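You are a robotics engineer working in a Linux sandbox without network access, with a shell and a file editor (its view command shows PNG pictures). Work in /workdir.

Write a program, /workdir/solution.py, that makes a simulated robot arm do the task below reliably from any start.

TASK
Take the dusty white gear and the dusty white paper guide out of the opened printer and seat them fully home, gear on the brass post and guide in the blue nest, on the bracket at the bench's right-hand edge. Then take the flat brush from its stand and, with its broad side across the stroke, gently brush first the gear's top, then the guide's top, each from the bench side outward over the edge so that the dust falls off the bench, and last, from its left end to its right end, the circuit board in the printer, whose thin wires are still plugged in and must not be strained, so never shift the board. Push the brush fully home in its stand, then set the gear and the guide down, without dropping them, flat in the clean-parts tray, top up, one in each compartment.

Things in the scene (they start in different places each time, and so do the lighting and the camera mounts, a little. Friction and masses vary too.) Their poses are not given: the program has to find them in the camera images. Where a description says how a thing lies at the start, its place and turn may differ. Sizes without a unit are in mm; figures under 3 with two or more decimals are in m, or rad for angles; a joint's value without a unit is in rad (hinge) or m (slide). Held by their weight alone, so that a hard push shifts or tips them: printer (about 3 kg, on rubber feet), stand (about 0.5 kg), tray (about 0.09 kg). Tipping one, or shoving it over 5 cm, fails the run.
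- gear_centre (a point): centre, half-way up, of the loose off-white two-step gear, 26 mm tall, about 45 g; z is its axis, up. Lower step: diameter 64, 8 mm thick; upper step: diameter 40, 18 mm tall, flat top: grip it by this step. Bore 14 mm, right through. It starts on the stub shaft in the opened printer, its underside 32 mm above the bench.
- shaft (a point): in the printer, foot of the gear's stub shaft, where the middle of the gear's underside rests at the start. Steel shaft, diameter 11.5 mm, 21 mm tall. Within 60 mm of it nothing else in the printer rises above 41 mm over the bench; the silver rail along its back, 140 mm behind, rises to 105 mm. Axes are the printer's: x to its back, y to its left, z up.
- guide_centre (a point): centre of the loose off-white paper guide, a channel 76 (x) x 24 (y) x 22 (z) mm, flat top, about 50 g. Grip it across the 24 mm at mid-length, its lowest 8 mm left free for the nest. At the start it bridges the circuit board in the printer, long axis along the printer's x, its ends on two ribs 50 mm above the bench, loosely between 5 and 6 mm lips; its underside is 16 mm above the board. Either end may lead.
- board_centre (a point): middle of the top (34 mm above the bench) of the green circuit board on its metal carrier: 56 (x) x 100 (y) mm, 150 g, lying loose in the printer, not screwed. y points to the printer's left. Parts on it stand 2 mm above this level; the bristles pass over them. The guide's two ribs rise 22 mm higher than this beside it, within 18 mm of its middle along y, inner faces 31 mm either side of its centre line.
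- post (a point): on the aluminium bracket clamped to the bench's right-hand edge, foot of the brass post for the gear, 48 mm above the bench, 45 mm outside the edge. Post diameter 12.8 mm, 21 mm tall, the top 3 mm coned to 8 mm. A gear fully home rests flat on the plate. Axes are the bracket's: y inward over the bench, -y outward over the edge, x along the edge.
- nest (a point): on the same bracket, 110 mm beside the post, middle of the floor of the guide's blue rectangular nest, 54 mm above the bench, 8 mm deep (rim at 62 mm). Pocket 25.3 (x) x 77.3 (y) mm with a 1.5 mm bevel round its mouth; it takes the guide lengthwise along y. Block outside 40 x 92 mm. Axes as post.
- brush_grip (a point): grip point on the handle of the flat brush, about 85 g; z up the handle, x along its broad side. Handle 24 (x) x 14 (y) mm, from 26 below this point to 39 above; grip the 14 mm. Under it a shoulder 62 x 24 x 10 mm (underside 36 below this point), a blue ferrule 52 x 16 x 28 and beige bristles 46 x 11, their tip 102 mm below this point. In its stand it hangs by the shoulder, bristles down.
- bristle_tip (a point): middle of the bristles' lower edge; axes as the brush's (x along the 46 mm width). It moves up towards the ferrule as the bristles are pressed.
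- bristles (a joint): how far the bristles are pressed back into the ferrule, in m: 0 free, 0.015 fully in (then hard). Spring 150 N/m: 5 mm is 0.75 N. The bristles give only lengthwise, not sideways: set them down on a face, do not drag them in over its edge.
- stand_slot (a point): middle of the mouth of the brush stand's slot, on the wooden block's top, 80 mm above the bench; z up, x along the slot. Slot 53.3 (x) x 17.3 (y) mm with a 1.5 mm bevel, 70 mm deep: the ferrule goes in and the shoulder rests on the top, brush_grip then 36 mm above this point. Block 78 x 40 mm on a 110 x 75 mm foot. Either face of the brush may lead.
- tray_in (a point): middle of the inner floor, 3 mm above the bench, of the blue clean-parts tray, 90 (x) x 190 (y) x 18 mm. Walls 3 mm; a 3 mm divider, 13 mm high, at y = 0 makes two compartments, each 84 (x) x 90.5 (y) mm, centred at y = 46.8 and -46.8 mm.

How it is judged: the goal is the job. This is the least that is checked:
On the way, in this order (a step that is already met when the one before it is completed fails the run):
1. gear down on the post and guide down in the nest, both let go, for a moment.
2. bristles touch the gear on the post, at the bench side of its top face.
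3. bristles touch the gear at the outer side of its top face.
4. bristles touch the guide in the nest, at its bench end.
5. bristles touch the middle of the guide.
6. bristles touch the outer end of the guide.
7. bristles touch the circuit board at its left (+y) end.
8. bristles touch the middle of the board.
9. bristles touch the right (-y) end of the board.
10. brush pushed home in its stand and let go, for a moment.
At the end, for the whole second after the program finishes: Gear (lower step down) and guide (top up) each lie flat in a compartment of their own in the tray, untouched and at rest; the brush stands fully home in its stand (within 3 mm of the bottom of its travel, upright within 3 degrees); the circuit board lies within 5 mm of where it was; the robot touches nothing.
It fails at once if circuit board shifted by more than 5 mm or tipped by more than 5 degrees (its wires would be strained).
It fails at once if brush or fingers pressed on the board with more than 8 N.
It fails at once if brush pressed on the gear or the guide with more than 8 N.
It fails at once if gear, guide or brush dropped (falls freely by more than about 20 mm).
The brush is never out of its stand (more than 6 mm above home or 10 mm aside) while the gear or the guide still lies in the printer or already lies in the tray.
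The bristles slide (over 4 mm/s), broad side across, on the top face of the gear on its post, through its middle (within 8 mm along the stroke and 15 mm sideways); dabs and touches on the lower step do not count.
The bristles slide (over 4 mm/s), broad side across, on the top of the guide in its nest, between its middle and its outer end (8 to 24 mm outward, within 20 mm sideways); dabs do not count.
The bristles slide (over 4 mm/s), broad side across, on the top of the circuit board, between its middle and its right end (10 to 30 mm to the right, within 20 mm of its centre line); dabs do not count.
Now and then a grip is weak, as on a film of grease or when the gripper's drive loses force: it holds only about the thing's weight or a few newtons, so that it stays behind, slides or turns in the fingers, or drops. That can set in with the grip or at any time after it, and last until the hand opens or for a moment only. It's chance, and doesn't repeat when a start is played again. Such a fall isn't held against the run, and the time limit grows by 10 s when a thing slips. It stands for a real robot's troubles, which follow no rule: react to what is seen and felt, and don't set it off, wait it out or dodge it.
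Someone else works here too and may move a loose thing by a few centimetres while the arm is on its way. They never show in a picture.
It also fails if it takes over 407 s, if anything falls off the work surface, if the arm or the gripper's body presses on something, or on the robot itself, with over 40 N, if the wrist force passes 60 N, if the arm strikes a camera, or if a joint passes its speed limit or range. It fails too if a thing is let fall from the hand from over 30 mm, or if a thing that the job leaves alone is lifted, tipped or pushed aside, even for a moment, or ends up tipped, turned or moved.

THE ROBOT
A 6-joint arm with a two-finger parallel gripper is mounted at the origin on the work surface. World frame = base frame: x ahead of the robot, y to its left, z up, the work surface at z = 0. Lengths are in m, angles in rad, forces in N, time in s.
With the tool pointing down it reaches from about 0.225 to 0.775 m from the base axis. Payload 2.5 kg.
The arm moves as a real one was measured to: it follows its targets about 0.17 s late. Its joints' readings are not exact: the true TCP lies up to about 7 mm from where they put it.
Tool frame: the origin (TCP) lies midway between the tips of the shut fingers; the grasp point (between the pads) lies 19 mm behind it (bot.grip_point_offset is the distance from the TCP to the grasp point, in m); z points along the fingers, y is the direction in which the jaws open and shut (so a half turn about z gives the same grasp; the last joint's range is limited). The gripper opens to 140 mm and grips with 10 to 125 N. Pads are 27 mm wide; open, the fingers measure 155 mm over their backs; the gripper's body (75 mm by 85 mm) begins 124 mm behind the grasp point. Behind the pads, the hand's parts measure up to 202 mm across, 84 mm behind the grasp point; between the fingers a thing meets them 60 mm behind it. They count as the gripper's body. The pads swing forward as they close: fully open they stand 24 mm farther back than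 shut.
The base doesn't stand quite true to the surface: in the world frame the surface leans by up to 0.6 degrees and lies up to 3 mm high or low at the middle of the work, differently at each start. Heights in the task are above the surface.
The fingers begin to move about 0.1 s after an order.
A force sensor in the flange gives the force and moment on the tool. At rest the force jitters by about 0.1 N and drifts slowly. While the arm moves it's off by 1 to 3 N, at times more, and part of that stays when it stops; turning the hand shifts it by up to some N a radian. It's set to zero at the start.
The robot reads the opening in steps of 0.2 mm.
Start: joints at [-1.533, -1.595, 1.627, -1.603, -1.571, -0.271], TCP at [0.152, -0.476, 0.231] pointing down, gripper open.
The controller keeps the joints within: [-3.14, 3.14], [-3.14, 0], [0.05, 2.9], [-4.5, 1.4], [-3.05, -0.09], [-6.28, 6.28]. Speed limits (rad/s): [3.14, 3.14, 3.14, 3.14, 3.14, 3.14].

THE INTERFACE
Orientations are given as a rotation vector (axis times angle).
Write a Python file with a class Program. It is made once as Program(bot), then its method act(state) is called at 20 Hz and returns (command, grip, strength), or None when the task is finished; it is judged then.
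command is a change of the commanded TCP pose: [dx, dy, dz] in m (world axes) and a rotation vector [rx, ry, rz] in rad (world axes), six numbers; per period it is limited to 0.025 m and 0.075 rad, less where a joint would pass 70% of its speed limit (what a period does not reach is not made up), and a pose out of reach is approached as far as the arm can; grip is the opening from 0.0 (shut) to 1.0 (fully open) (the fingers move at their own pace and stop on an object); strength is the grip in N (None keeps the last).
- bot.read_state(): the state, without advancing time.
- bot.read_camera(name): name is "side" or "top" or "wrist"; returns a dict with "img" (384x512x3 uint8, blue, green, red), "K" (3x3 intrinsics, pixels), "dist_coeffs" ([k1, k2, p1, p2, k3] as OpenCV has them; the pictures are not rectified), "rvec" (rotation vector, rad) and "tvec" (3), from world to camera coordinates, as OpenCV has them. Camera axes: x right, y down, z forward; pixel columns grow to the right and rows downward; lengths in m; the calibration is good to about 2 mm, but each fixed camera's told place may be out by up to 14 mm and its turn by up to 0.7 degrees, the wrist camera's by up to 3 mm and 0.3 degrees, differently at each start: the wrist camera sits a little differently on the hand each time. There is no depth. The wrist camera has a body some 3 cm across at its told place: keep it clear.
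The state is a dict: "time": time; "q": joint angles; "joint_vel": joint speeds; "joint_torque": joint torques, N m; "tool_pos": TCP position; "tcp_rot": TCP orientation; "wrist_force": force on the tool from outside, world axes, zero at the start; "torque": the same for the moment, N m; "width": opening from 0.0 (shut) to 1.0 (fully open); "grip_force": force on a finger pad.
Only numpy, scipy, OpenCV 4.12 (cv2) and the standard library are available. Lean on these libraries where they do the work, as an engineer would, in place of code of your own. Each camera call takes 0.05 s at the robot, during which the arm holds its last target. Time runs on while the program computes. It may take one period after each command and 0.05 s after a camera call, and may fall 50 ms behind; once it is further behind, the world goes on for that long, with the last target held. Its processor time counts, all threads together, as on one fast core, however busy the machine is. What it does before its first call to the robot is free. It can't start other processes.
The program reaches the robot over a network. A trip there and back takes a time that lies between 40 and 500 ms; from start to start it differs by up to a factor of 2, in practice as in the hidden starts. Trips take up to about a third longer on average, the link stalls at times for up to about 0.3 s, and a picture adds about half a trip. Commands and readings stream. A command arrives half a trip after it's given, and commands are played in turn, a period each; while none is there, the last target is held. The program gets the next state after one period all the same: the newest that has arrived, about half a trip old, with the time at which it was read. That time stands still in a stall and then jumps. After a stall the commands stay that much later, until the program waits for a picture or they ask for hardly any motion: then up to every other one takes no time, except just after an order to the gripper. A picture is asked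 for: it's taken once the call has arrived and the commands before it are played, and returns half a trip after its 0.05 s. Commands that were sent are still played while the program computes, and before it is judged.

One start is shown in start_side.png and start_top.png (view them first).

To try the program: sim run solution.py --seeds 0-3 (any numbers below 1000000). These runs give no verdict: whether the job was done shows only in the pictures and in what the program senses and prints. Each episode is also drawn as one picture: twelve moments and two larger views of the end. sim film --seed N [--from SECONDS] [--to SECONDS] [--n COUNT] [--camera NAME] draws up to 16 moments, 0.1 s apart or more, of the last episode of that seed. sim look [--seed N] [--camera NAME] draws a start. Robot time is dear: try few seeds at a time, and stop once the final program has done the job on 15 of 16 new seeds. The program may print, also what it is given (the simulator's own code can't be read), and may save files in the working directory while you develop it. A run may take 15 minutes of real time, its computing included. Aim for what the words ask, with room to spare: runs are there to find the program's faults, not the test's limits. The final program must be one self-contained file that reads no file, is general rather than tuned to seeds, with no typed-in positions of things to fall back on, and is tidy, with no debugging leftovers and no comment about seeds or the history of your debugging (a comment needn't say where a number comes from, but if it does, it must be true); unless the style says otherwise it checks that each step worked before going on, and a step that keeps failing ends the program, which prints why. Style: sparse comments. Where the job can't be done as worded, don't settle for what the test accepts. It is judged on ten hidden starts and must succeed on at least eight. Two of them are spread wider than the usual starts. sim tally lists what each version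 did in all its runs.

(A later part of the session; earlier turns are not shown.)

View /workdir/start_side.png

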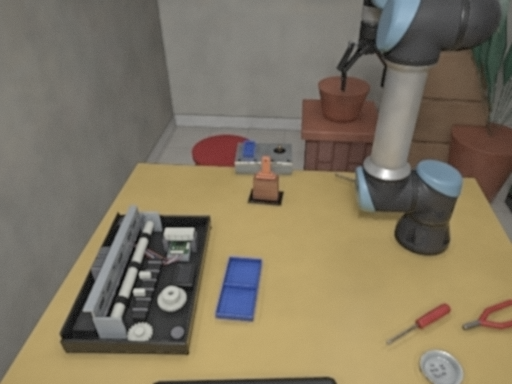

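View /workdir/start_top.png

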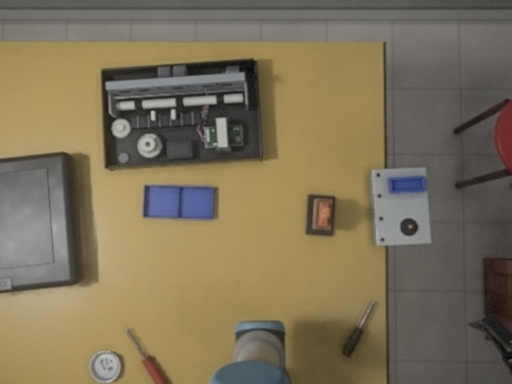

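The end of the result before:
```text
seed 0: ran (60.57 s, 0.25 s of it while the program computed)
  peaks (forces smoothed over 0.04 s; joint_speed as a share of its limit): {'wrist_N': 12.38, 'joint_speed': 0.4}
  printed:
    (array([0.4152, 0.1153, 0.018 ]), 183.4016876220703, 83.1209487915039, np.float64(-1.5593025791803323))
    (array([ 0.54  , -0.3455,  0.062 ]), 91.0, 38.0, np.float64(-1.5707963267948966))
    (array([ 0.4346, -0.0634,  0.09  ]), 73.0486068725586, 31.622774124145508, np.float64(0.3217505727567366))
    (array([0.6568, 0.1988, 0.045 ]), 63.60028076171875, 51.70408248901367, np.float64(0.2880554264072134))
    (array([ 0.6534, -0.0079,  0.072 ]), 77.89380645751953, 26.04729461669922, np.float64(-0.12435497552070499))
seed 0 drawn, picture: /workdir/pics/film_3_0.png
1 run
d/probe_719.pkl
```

```bash
cd /workdir; python3 -c "
import cv2,numpy as np,pickle
np.set_printoptions(precision=4,suppress=True,linewidth=200)
pics,log=pickle.load(open('d/probe_719.pkl','rb'))
ims=[p[1]['img'] for p in pics[3:]]
print([p[0] for p in pics[3:]])
ims+= [0*ims[0]]*(20-len(ims))
cv2.imwrite('d/m.png',np.vstack([np.hstack(ims[i*4:i*4+4]) for i in range(5)]))
for p in pics: print(p[0],(p[4]['tool_pos']-p[2])*1e3,p[4]['wrist_force'],p[4]['width'],p[4]['time'])
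for l in log[-130:-30:2]: print(round(l['time'],2),l['cmd'][2].round(5),l['tool_pos'],l['wrist_force'],l['width'],l['grip_force'])
"
```

View /workdir/d/m.png

```text
['post', 'post', 'nest', 'nest', 'brush', 'brush', 'tray', 'guide', 'guide', 'gear', 'gear', 'gear', 'gear', 'gear', 'fing', 'fing', 'fing', 'fing', 'touch']
top [ 0.0097  0.0061 -0.0012] [ 0.0902  0.0004 -0.1904] 1.0003499999999999 1.0083
side [ 0.0103 -0.0107  0.013 ] [0.1519 0.0106 0.0402] 1.0003499999999999 2.1333
start [0.0074 0.     0.0117] [-0.0053  0.0375 -0.2709] 1.0003499999999999 3.3833
post [-0.0031 -0.0104  0.0073] [ 1.4743 -0.7654  0.2805] 1.0003499999999999 7.0083
post [ 0.013  -0.0073  0.0162] [-6.8536 -3.4507 -0.3555] 1.0003499999999999 9.9667
nest [0.0027 0.0017 0.0015] [-6.5515 -2.8036  0.0262] 1.0003499999999999 11.8
nest [-0.0011  0.0092 -0.0072] [ 1.3713 -0.4986  0.0164] 1.0003499999999999 14.825
brush [ 0.008  -0.0101  0.0076] [-7.0381 -4.8007 -0.1583] 1.0003499999999999 19.6833
brush [-0.0032  0.0056  0.0069] [-7.1697 -4.8473  0.2362] 1.0003499999999999 21.2583
tray [ 0.003  -0.0017  0.0001] [-6.4984 -3.545  -0.1814] 1.0003499999999999 24.0583
guide [0.003  0.0123 0.0007] [-6.9089 -3.2289 -0.0869] 1.0003499999999999 26.8083
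guide [ 0.0095 -0.0049  0.0121] [-6.3734 -2.888   0.2466] 1.0003499999999999 28.7833
gear [ 0.0046 -0.004   0.0162] [-6.4578 -3.0512  0.1034] 1.0003499999999999 31.2417
gear [ 0.012  -0.0197  0.0023] [ 1.6912 -0.7685  0.0995] 1.0003499999999999 34.1917
gear [0.0049 0.0041 0.0012] [-6.2527 -3.0444  0.4156] 1.0003499999999999 37.2583
gear [0.0162 0.0013 0.0082] [ -3.9986 -11.2057   0.1391] 1.0003499999999999 40.2583
gear [-0.0002 -0.0086  0.0104] [-6.5182 -3.0024 -0.1664] 1.0003499999999999 43.2667
fing [ 0.0041 -0.0001 -0.0033] [-6.4255 -3.2597 -0.0423] 0.5997214285714285 45.0083
fing [ 0.002  -0.0043 -0.0045] [-6.3355 -2.9952 -0.2308] 0.39940714285714285 46.8
fing [-0.     -0.0046 -0.001 ] [-6.3349 -3.2174 -0.0771] 0.20031428571428572 48.6083
fing [ 0.0006 -0.0125  0.0059] [-6.0536 -3.03    0.0208] 0.0 50.3167
touch [0.4483 0.1044 1.1956] [-9.7644 -3.0951 12.2116] 0.0 57.475
51.92 0.0719 [0.6568 0.1988 0.072 ] [-6.246  -2.9878  0.2806] 0.0 0.0
52.01 0.0717 [0.6568 0.1988 0.072 ] [-6.0432 -3.0732  0.2939] 0.0 0.0
52.12 0.0715 [0.6568 0.1988 0.072 ] [-6.4661 -3.0944  0.0826] 0.0 0.0
52.19 0.0713 [0.6568 0.1988 0.072 ] [-6.4606 -3.1827  0.4187] 0.0 0.0
52.21 0.0711 [0.6568 0.1988 0.072 ] [-6.5319 -2.8995  0.1548] 0.0 0.0
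52.31 0.0709 [0.6568 0.1987 0.072 ] [-6.3351 -3.1815  0.054 ] 0.0 0.0
52.45 0.0707 [0.6568 0.1988 0.0717] [-6.2672 -3.0361  0.5008] 0.0 0.0
52.55 0.0705 [0.6568 0.1988 0.0716] [-6.3266 -2.9904  0.3699] 0.0 0.0
52.7 0.0703 [0.6568 0.1988 0.0713] [-6.5666 -3.0417  0.1165] 0.0 0.0
52.8 0.0701 [0.6568 0.1987 0.0711] [-6.2255 -2.8385 -0.1775] 0.0 0.0
52.87 0.0699 [0.6568 0.1988 0.071 ] [-6.2431 -2.8378  0.0823] 0.0 0.0
52.97 0.0697 [0.6568 0.1988 0.0708] [-6.7178 -2.967   0.1073] 0.0 0.0
53.04 0.0695 [0.6568 0.1987 0.0707] [-6.2727 -3.0396 -0.1039] 0.0 0.0
53.18 0.0693 [0.6568 0.1987 0.0704] [-6.3818 -2.4407  0.2421] 0.0 0.0
53.25 0.0691 [0.6568 0.1988 0.0703] [-6.2595 -3.1126  0.4431] 0.0 0.0
53.35 0.0689 [0.6568 0.1988 0.0701] [-6.1082 -2.5145  0.2261] 0.0 0.0
53.51 0.0687 [0.6568 0.1987 0.0697] [-6.1613 -2.9008  0.2761] 0.0 0.0
53.61 0.0685 [0.6568 0.1987 0.0695] [-6.4403 -2.9066  0.3937] 0.0 0.0
53.67 0.0683 [0.6568 0.1988 0.0694] [-6.2966 -2.9698  0.317 ] 0.0 0.0
53.78 0.0681 [0.6568 0.1988 0.0691] [-6.3728 -3.0629  0.0367] 0.0 0.0
53.88 0.0679 [0.6568 0.1987 0.0689] [-6.3251 -2.9435  0.1103] 0.0 0.0
54.01 0.0677 [0.6568 0.1988 0.0686] [-6.5502 -3.068   0.2375] 0.0 0.0
54.1 0.0675 [0.6568 0.1987 0.0685] [-6.3582 -2.721   0.2536] 0.0 0.0
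54.18 0.0673 [0.6568 0.1988 0.0684] [-6.6778 -3.1355  0.5156] 0.0 0.0
54.28 0.0671 [0.6568 0.1988 0.0682] [-6.2783 -3.0304  0.6302] 0.0 0.0
54.41 0.0669 [0.6568 0.1988 0.0679] [-6.6393 -3.0023  0.5778] 0.0 0.0
54.51 0.0667 [0.6568 0.1987 0.0677] [-6.197  -3.0126  0.652 ] 0.0 0.0
54.58 0.0665 [0.6568 0.1988 0.0676] [-6.6687 -2.7518  1.3626] 0.0 0.4641523784243873
54.68 0.0663 [0.6569 0.1988 0.0675] [-6.5861 -2.8335  2.5294] 0.0 1.0823330659695785
54.74 0.0661 [0.6569 0.1988 0.0675] [-6.76   -2.7641  3.3346] 0.0 1.4542998842216548
54.88 0.0661 [0.657  0.1988 0.0675] [-7.3082 -2.6011  5.3937] 0.0 2.4807577847727296
55.01 0.0661 [0.6571 0.1988 0.0674] [-9.0053 -2.9729  8.4913] 0.0 4.099228361372234
55.11 0.0661 [0.6571 0.1988 0.0673] [-9.03   -3.124  10.0112] 0.0 4.788184450907806
55.21 0.0661 [0.6572 0.1988 0.0673] [-9.2011 -3.0519 11.192 ] 0.0 5.519767370707456
55.32 0.0661 [0.6572 0.1988 0.0673] [-9.5899 -2.8173 12.049 ] 0.0 5.843141577498514
55.37 0.0661 [0.6572 0.1989 0.0673] [-9.5711 -2.9632 12.2913] 0.0 5.891863323628996
55.41 0.0661 [0.6572 0.1988 0.0673] [-9.7979 -3.0909 12.1553] 0.0 5.914704535680144
55.54 0.0661 [0.6572 0.1989 0.0673] [-9.8826 -3.2002 11.9485] 0.0 5.937958524673306
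55.7 0.0661 [0.6572 0.1988 0.0673] [-9.757  -2.8941 12.2183] 0.0 5.9458682597284
55.79 0.0661 [0.6572 0.1989 0.0673] [-9.7331 -3.2435 12.1764] 0.0 5.945316781574803
55.89 0.0661 [0.6573 0.1989 0.0673] [-9.8143 -2.9876 12.4266] 0.0 5.946499462614199
56.01 0.0661 [0.6572 0.1989 0.0673] [-9.6798 -3.2392 12.1779] 0.0 5.946180520541446
56.06 0.0661 [0.6573 0.1989 0.0673] [-9.7858 -2.8625 12.1847] 0.0 5.946524215680142
56.16 0.0661 [0.6572 0.1989 0.0673] [-9.6033 -2.8289 12.3108] 0.0 5.946591428961483
56.29 0.0661 [0.6572 0.1988 0.0673] [-10.006   -3.0753  11.9705] 0.0 5.946309652717119
56.31 0.0661 [0.6572 0.1989 0.0673] [-9.3708 -3.4113 12.1777] 0.0 5.947355973341502
56.41 0.0661 [0.6573 0.1989 0.0673] [-9.8803 -3.2251 12.2462] 0.0 5.945921777540875
56.58 0.0661 [0.6572 0.1989 0.0673] [-9.8814 -3.0475 12.441 ] 0.0 5.946557907771179
56.68 0.0661 [0.6573 0.1989 0.0673] [-9.5087 -2.8691 12.0855] 0.0 5.946155534400077
56.8 0.0661 [0.6572 0.1989 0.0673] [-9.905  -3.0061 12.0961] 0.0 5.945827707219422
```

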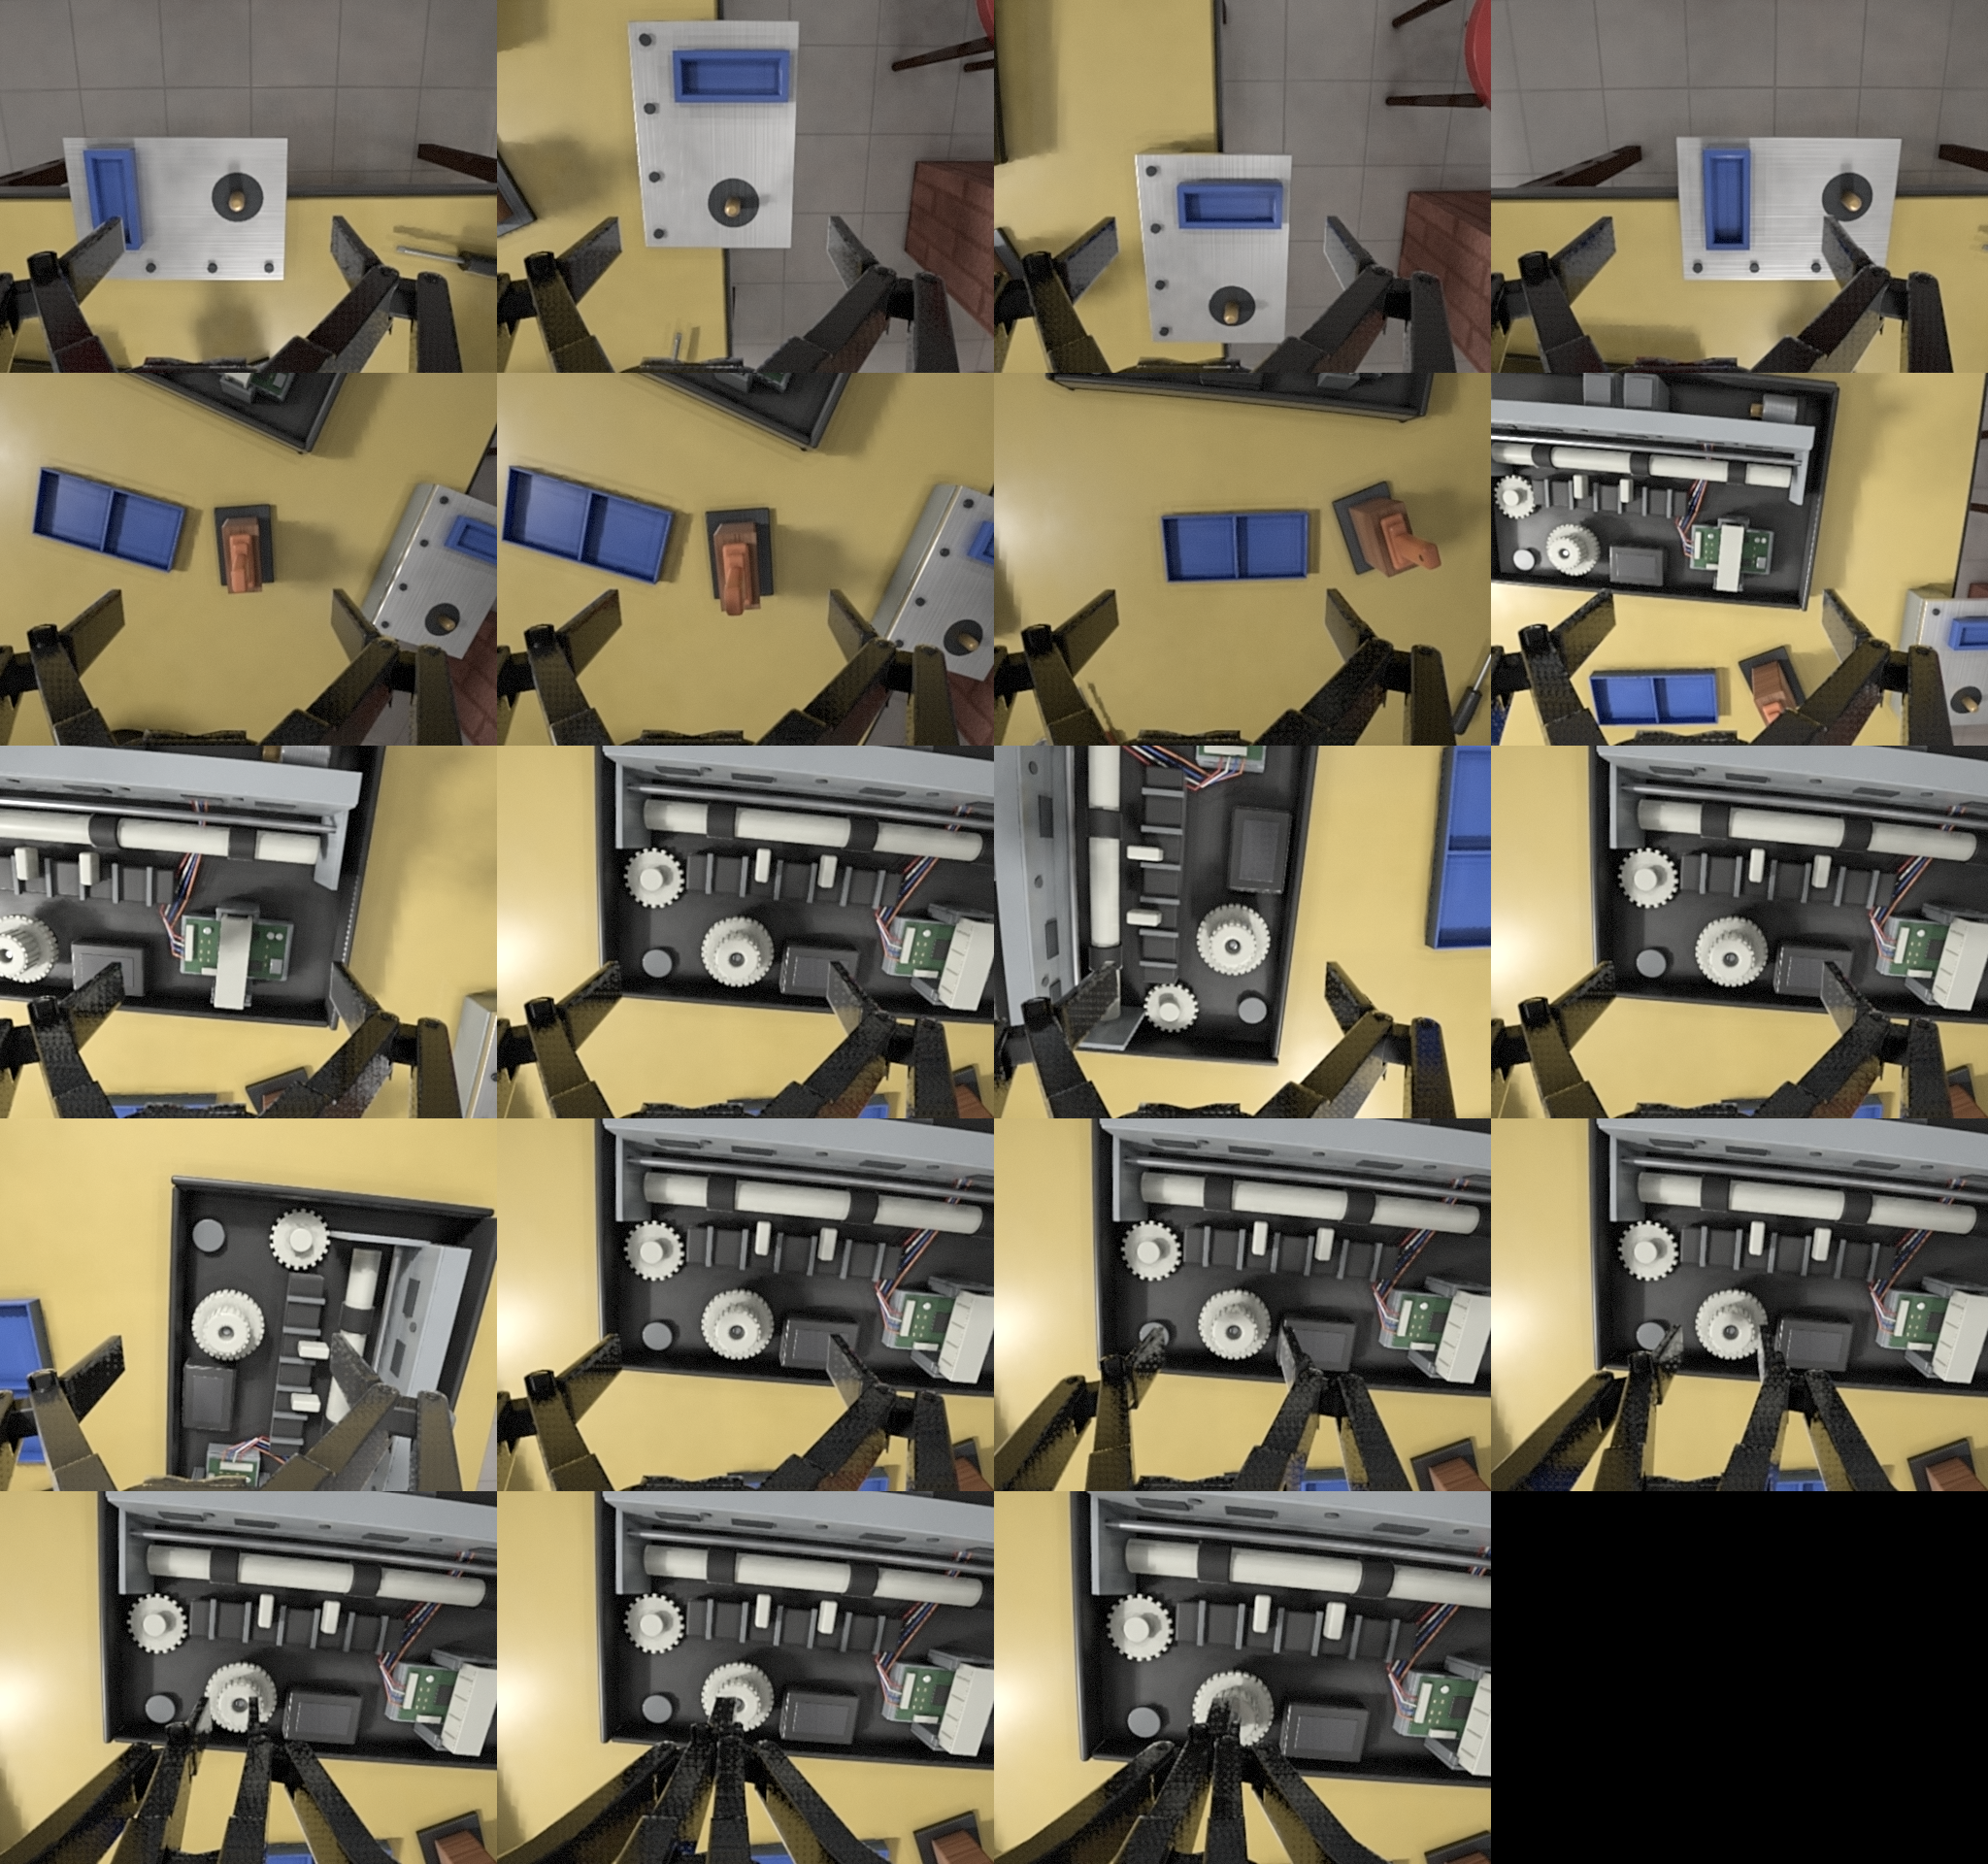

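```bash
cd /workdir; python3 -c "
import cv2,numpy as np,pickle
pics,log=pickle.load(open('d/probe_719.pkl','rb'))
ims=[p[1]['img'] for p in pics[3:]]
def z(i,x,y,r=75): return cv2.resize(ims[i][y-r:y+r,x-r:x+r],(600,600),interpolation=cv2.INTER_CUBIC)
t=[z(0,243,205,50),z(2,243,205),z(3,243,205),z(4,250,185),z(5,250,195),z(6,425,160),z(8,243,215),z(9,245,215,50),z(6,250,180,90)]
cv2.imwrite('d/m.png',np.vstack([np.hstack(t[i*3:i*3+3]) for i in range(3)]))
"
```

View /workdir/d/m.png

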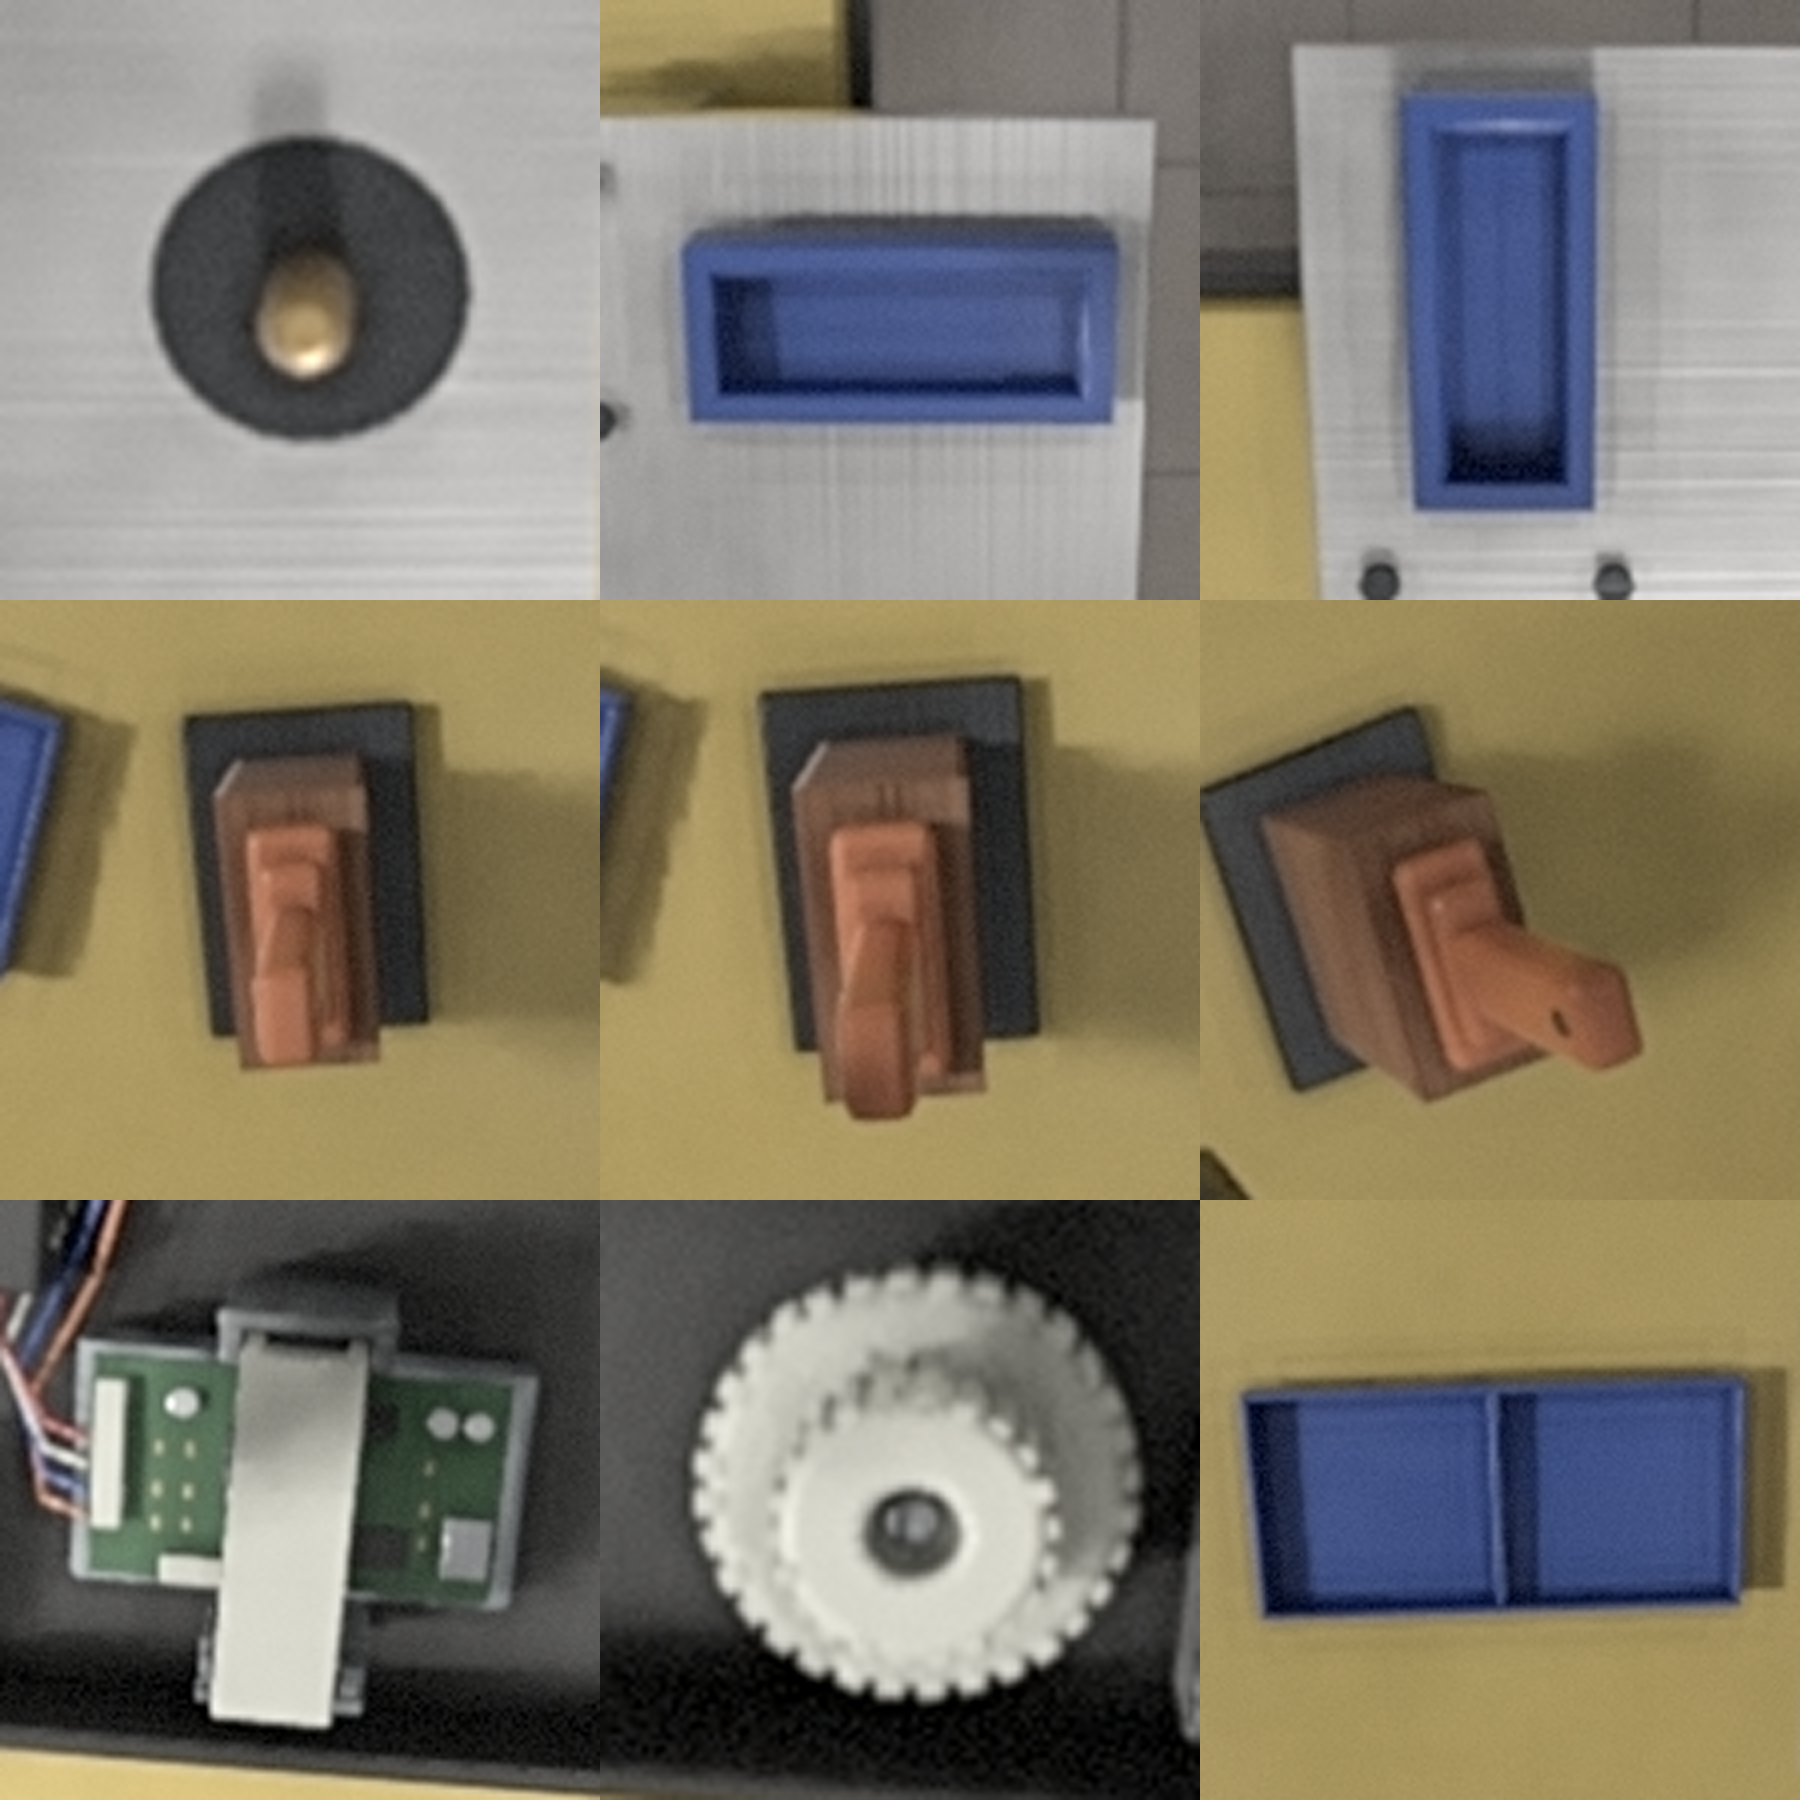

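```bash
cd /workdir; cat > vis.py <<'E'
from collections import namedtuple

import cv2
import numpy as np
from scipy.ndimage import map_coordinates
from scipy.optimize import least_squares
from scipy.spatial.transform import Rotation as Rot

MM = 0.001


# ---------------------------------------------------------------- geometry

def frame(pos=(0, 0, 0), rotvec=(0, 0, 0)):
    T = np.eye(4)
    T[:3, :3] = cv2.Rodrigues(np.array(rotvec, float))[0]
    T[:3, 3] = pos
    return T


def upright(pos, yaw):
    return frame(pos, (0, 0, yaw))


def shift(x=0, y=0, z=0):
    return frame((x * MM, y * MM, z * MM))


def nudge(d):
    return frame(d[:3], d[3:6])


def apply(T, pts):
    return pts @ T[:3, :3].T + T[:3, 3]


def yaw_of(T):
    return np.arctan2(T[1, 0], T[0, 0])


def box(x, y, z0, z1, at=(0, 0)):
    return MM * np.array([(at[0] + i * x / 2, at[1] + j * y / 2, z)
                          for z in {z0, z1} for i in (-1, 1) for j in (-1, 1)])


def cylinder(d, z0, z1, at=(0, 0)):
    return MM * np.array([(at[0] + d / 2 * np.cos(a), at[1] + d / 2 * np.sin(a), z)
                          for z in {z0, z1} for a in np.linspace(0, 2 * np.pi, 40, endpoint=False)])


inv = np.linalg.inv

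# Convex solid whose outline is an edge: `tint` weighs blue, green and red so that the inside is higher.
Outline = namedtuple('Outline', 'solid tint behind', defaults=((),))
LIGHT, DARK = (0.6, 0.2, 0.2), (-0.33, -0.33, -0.33)
BLUE, RED, GREEN = (1, 0, -1), (0, -1.5, 1.5), (-0.7, 1.7, -1)
NOT_BENCH = (0.3, -0.5, -0.5)


class View:
    """One picture, with the tool pose it was taken from if the camera rides on the hand."""

    def __init__(self, shot, mount=None, hand=()):
        self.img, self.K, self.dist = shot['img'], shot['K'], shot['dist_coeffs']
        self.smooth = cv2.GaussianBlur(self.img.astype(np.float32), (0, 0), 0.6)
        self.told = frame(shot['tvec'], shot['rvec'])
        self.to_cam = self.told
        self.tool = None if mount is None else inv(self.told) @ inv(mount)
        self.hand = [apply(self.tool, solid) for solid in hand]

    def correct(self, error):
        self.to_cam = nudge(error) @ self.told
        return self

    def project(self, pts):
        return cv2.projectPoints(apply(self.to_cam, pts), np.zeros(3), np.zeros(3), self.K, self.dist)[0][:, 0]

    def covered(self, solids, px, margin=5):
        mask = np.zeros(self.img.shape[:2], np.uint8)
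        for solid in solids:
            hull = cv2.convexHull(np.round(self.project(solid)).astype(np.int32))
            cv2.fillConvexPoly(mask, hull, 1)
            cv2.polylines(mask, [hull], True, 1, margin)
        return map_coordinates(mask, px.T[::-1], order=0, cval=1) > 0

    def edges(self, outline, pose, reach):
        """Points on an outline, their normals in the picture, where each edge is seen, and the number sought."""
        corners = self.project(apply(pose, outline.solid))
        ring = cv2.convexHull(corners.astype(np.float32), returnPoints=False)[:, 0]
        pts, normals = [], []
        for a, b in zip(ring, np.roll(ring, -1)):
            d = corners[b] - corners[a]
            length = np.hypot(*d)
            n = max(1, int(length / 3))
            t = (np.arange(n) + 0.5) / n
            t = t[1:-1] if n > 4 else t
            pts.append(outline.solid[a] + t[:, None] * (outline.solid[b] - outline.solid[a]))
            normals.append(np.tile([d[1] / length, -d[0] / length], (len(t), 1)))
        pts, normals = np.vstack(pts), np.vstack(normals)
        px = self.project(apply(pose, pts))
        free = ~self.covered([apply(pose, s) for s in outline.behind] + self.hand, px)
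        pts, normals, px = pts[free], normals[free], px[free]
        steps = np.arange(-reach - 1, reach + 1.01, 0.5)
        scan = px[:, None] + steps[:, None] * normals[:, None]
        profile = map_coordinates(self.smooth @ np.float32(outline.tint), scan.transpose(2, 0, 1)[::-1],
                                  order=1, mode='nearest')
        fall = profile[:, :-2] - profile[:, 2:]
        steps = steps[1:-1]
        peak = np.zeros_like(fall)
        peak[:, 1:-1] = fall[:, 1:-1] * (fall[:, 1:-1] >= np.maximum(fall[:, :-2], fall[:, 2:]))
        k = np.clip(np.argmax(peak * np.exp(-0.5 * (steps / reach) ** 2), 1), 1, len(steps) - 2)
        rows = np.arange(len(k))
        lo, mid, hi = fall[rows, k - 1], fall[rows, k], fall[rows, k + 1]
        offset = steps[k] + 0.25 * (hi - lo) / np.maximum(2 * mid - lo - hi, 1e-3)
        ok = peak[rows, k] > 3
        return pts[ok], normals[ok], (px + offset[:, None] * normals)[ok], len(pts)


def fit(views, model, pose, slack, reaches=(8, 4, 2.5, 2), camera=None):
    """Fit a model's outlines to the views. `slack` is the expected error of `pose` along and about its own axes.

    With `camera` (the present mount error) the wrist camera's mount is refined too.
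    Returns the pose, the share of the outlines that was found in the worst view, and the mount error.
    """
    n = 6 + len(model)
    sigma = np.r_[slack, np.full(len(model), SWELL), MOUNT_SLACK if camera is not None else []]
    x = np.zeros(len(sigma))
    if camera is not None:
        x[n:] = camera / sigma[n:]

    def misses(x, seen):
        d = x * sigma
        T = pose @ nudge(d)
        out = []
        for view, (pts, normals, px, part, _) in zip(views, seen):
            if camera is not None:
                view.correct(d[n:])
            out.append(((px - view.project(apply(T, pts))) * normals).sum(1) - d[6 + part])
        return out

    def residuals(x, seen, scale):
        r = np.concatenate(misses(x, seen)) / scale
        return np.r_[np.sign(r) * np.sqrt(np.log1p(r * r)), x]

    for reach in reaches:
        seen = []
        for view in views:
            pts, normals, px, sought = zip(*(view.edges(o, pose @ nudge(x * sigma), reach) for o in model))
            part = np.repeat(np.arange(len(model)), [len(p) for p in pts])
            if len(part) < 8:
                return pose, 0.0, camera
            seen.append((np.vstack(pts), np.vstack(normals), np.vstack(px), part, sum(sought)))
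        x = least_squares(residuals, x, args=(seen, reach / 4), method='lm', max_nfev=6 * (len(x) + 1), ftol=1e-3).x
    share = min((abs(r) < 1).sum() / s[-1] for r, s in zip(misses(x, seen), seen))
    fit.last = (x * sigma, seen, misses(x, seen))
    return pose @ nudge(x * sigma), share, (x * sigma)[n:]

SWELL = 0.15
MOUNT_SLACK = np.r_[[1.5 * MM] * 3, [0.003] * 3]
E
cat > dbg.py <<'E'
import cv2,numpy as np
def overlay(v,model,T,r=None,size=480,seen=None):
    c=v.project(T[None,:3,3])[0]
    allp=np.vstack([v.project(o.solid@T[:3,:3].T+T[:3,3]) for o in model])
    c=(allp.min(0)+allp.max(0))/2; r=r or (allp.max(0)-allp.min(0)).max()/2+15
    s=size/2/r; M=np.array([[s,0,size/2-s*c[0]],[0,s,size/2-s*c[1]]])
    im=cv2.warpAffine(v.img,M,(size,size),flags=cv2.INTER_CUBIC)
    for o in model:
        p=v.project(o.solid@T[:3,:3].T+T[:3,3])*s+M[:,2]
        cv2.polylines(im,[cv2.convexHull(np.int32(p*8))],True,(0,255,0),1,cv2.LINE_AA,3)
        try:
            for q in v.edges(o,T,2)[2]*s+M[:,2]: cv2.circle(im,tuple(np.int32(q)),1,(0,0,255),-1)
        except Exception: pass
    return im
def sheet(t,n=4,fn='d/m.png'):
    t=list(t)+[0*t[0]]*(-len(t)%n)
    cv2.imwrite(fn,np.vstack([np.hstack(t[i:i+n]) for i in range(0,len(t),n)]))
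E
cat > t1.py <<'E'
from vis import *; from dbg import *; import pickle,time
np.set_printoptions(precision=2,suppress=True,linewidth=200)
pics,log=pickle.load(open('d/probe_719.pkl','rb'))
st=pics[2][4]; c=pics[2][1]
mount=inv(frame(st['tool_pos'],st['tcp_rot']))@inv(frame(c['tvec'],c['rvec']))
hand=[box(30,12,-100,-24,(0,s*75)) for s in(-1,1)]
V=lambda n:[View(p[1],mount,hand) for p in pics if p[0]==n]
def show(n,T,q): print(n,T[:3,3]*1e3,np.degrees(Rot.from_matrix(T[:3,:3]).as_rotvec()),round(q,2),'swell',fit.last[0][6:9],[round(np.std(r),2) for r in fit.last[2]])
vs=V('post')+V('nest')
M=[Outline(cylinder(44,0,0),DARK,[cylinder(13,0,21)]),Outline(box(40,92,0,14,(110,0)),BLUE)]
T=upright((.43,-.3455,.055),0)
t=time.time()
T,q,cam=fit(vs,M,T,[.01]*3+[.01,.01,.05],(12,8,4,2,2),np.zeros(6)); show('br',T,q); print(cam*1e3,time.time()-t)
out=[overlay(v,M,T) for v in vs]
S=[.01]*3+[1e-4,1e-4,.1]
for v in vs: T1,q,_=fit([v],M,T,S); show(' single',T1,q)
vs=[v.correct(cam) for v in V('gear')]
M=[Outline(cylinder(63,-26,-18),LIGHT),Outline(cylinder(14,0,0),DARK)]
T,q,_=fit(vs,M,upright((.6568,.1988,.06),0),S[:5]+[1e-4],(12,8,4,2,2)); show('gear',T,q); out+=[overlay(v,M,T) for v in vs[:4]]
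for v in vs: T1,q,_=fit([v],M,T,S); show(' single',T1,q)
for k in (0,1): T1,q,_=fit(vs,M[k:k+1],T,S); show(' part',T1,q)
vs=[v.correct(cam) for v in V('guide')]
M=[Outline(box(76,24,0,0),LIGHT)]
T,q,_=fit(vs,M,upright((.645,-.0079,.08),-.12),S,(12,8,4,2,2)); show('guide',T,q); out+=[overlay(v,M,T) for v in vs]
M=[Outline(box(56,100,0,0),LIGHT,[box(90,36,0,38)]),Outline(box(50,92,0,0),GREEN,[box(90,36,0,38)])]
T,q,_=fit(vs,M,T@shift(z=-38),S,(4,2,2)); show('board',T,q); out+=[overlay(v,M,T) for v in vs]
vs=[v.correct(cam) for v in V('brush')+V('tray')]
blk=box(78,40,6,80);h=[box(62,24,80,90),box(28,14,90,158)]
M=[Outline(box(110,75,0,6),NOT_BENCH,[blk]+h),Outline(blk,RED,h)]
T,q,_=fit(vs,M,upright((.43,-.0634,.005),.35),S,(12,8,4,2,2)); show('stand',T,q); out+=[overlay(v,M,T) for v in vs]
for v in vs: T1,q,_=fit([v],M,T,S); show(' single',T1,q)
M=[Outline(box(90,190,0,18),BLUE)]
T,q,_=fit(vs,M,upright((.41,.115,.005),0),S,(12,8,4,2,2)); show('tray',T,q); out+=[overlay(v,M,T) for v in vs[2:]]
for v in vs: T1,q,_=fit([v],M,T,S); show(' single',T1,q)
sheet(out)
E
python3 t1.py
```

View /workdir/d/m.png

```text
br [ 427.14 -347.9    54.76] [ 0.31 -0.14 -0.09] 0.71 swell [ 1.52 -0.25  0.  ] [np.float64(0.72), np.float64(0.19), np.float64(0.65), np.float64(0.61)]
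[ 1.75  2.65  0.69  1.99 -2.18 -0.42] 0.1538386344909668
 single [ 429.13 -345.74   51.15] [ 0.31 -0.14 -0.23] 0.66 swell [ 0.06 -0.3 ] [np.float64(0.63)]
 single [ 426.82 -348.29   57.03] [ 0.31 -0.14 -0.01] 0.84 swell [ 0.47 -0.37] [np.float64(0.54)]
 single [ 427.33 -348.8    55.47] [ 0.31 -0.14  0.31] 0.59 swell [ 0.4  -0.34] [np.float64(1.06)]
 single [ 427.   -349.35   57.49] [ 0.31 -0.14 -0.02] 0.76 swell [ 0.27 -0.31] [np.float64(0.52)]
gear [651.4  192.54  67.9 ] [-0. -0.  0.] 0.9 swell [ 1.07 -0.42] [np.float64(0.56), np.float64(0.66), np.float64(0.59), np.float64(0.43), np.float64(0.6)]
 single [654.3  192.08  76.23] [-0.   0.  -0.6] 0.91 swell [ 0.17 -0.54] [np.float64(0.49)]
 single [651.07 190.89  73.6 ] [-0.   -0.    0.16] 0.83 swell [ 0.14 -0.39] [np.float64(0.65)]
 single [654.32 192.1   76.27] [-0.    0.   -0.58] 0.91 swell [ 0.17 -0.51] [np.float64(0.47)]
 single [652.23 195.61  76.75] [-0.   -0.   -0.47] 0.99 swell [ 0.19 -0.52] [np.float64(0.42)]
 single [654.35 192.09  76.36] [-0.    0.   -0.18] 0.93 swell [ 0.17 -0.52] [np.float64(0.47)]
 part [651.68 192.39  69.47] [-0.   -0.    0.38] 0.76 swell [0.83] [np.float64(0.8), np.float64(0.77), np.float64(0.79), np.float64(0.7), np.float64(0.84)]
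 part [651.34 192.57  67.59] [-0. -0.  0.] 1.0 swell [-0.42] [np.float64(0.17), np.float64(0.18), np.float64(0.18), np.float64(0.17), np.float64(0.18)]
guide [648.24  -9.04  83.33] [-0.    0.   -6.29] 0.94 swell [0.28] [np.float64(0.22), np.float64(0.24)]
board [650.01  -9.15  45.83] [-0.    0.   -4.94] 0.74 swell [0.21 0.3 ] [np.float64(0.48), np.float64(0.59)]
stand [431.02 -70.89   6.27] [-0.   -0.   22.35] 0.68 swell [-0.19  0.27] [np.float64(0.34), np.float64(0.36), np.float64(0.83)]
 single [430.64 -71.08   5.97] [-0.   -0.   22.32] 0.96 swell [-0.16  0.26] [np.float64(0.31)]
 single [430.7  -70.9    5.82] [-0.   -0.   22.46] 0.97 swell [-0.15  0.28] [np.float64(0.33)]
 single [432.05 -71.06   3.87] [-0.   -0.   22.24] 0.97 swell [ 0.05 -0.  ] [np.float64(0.32)]
tray [407.01 113.04   5.22] [-0.   -0.    1.69] 0.33 swell [-0.69] [np.float64(0.18), np.float64(0.32), np.float64(1.09)]
 single [406.19 114.06   2.45] [-0.   -0.    1.69] 1.0 swell [-0.26] [np.float64(0.17)]
 single [405.81 114.72   2.27] [-0.   -0.    1.71] 0.99 swell [-0.47] [np.float64(0.25)]
 single [409.92 113.2   11.39] [-0.   -0.    1.72] 1.0 swell [-0.63] [np.float64(0.22)]
```

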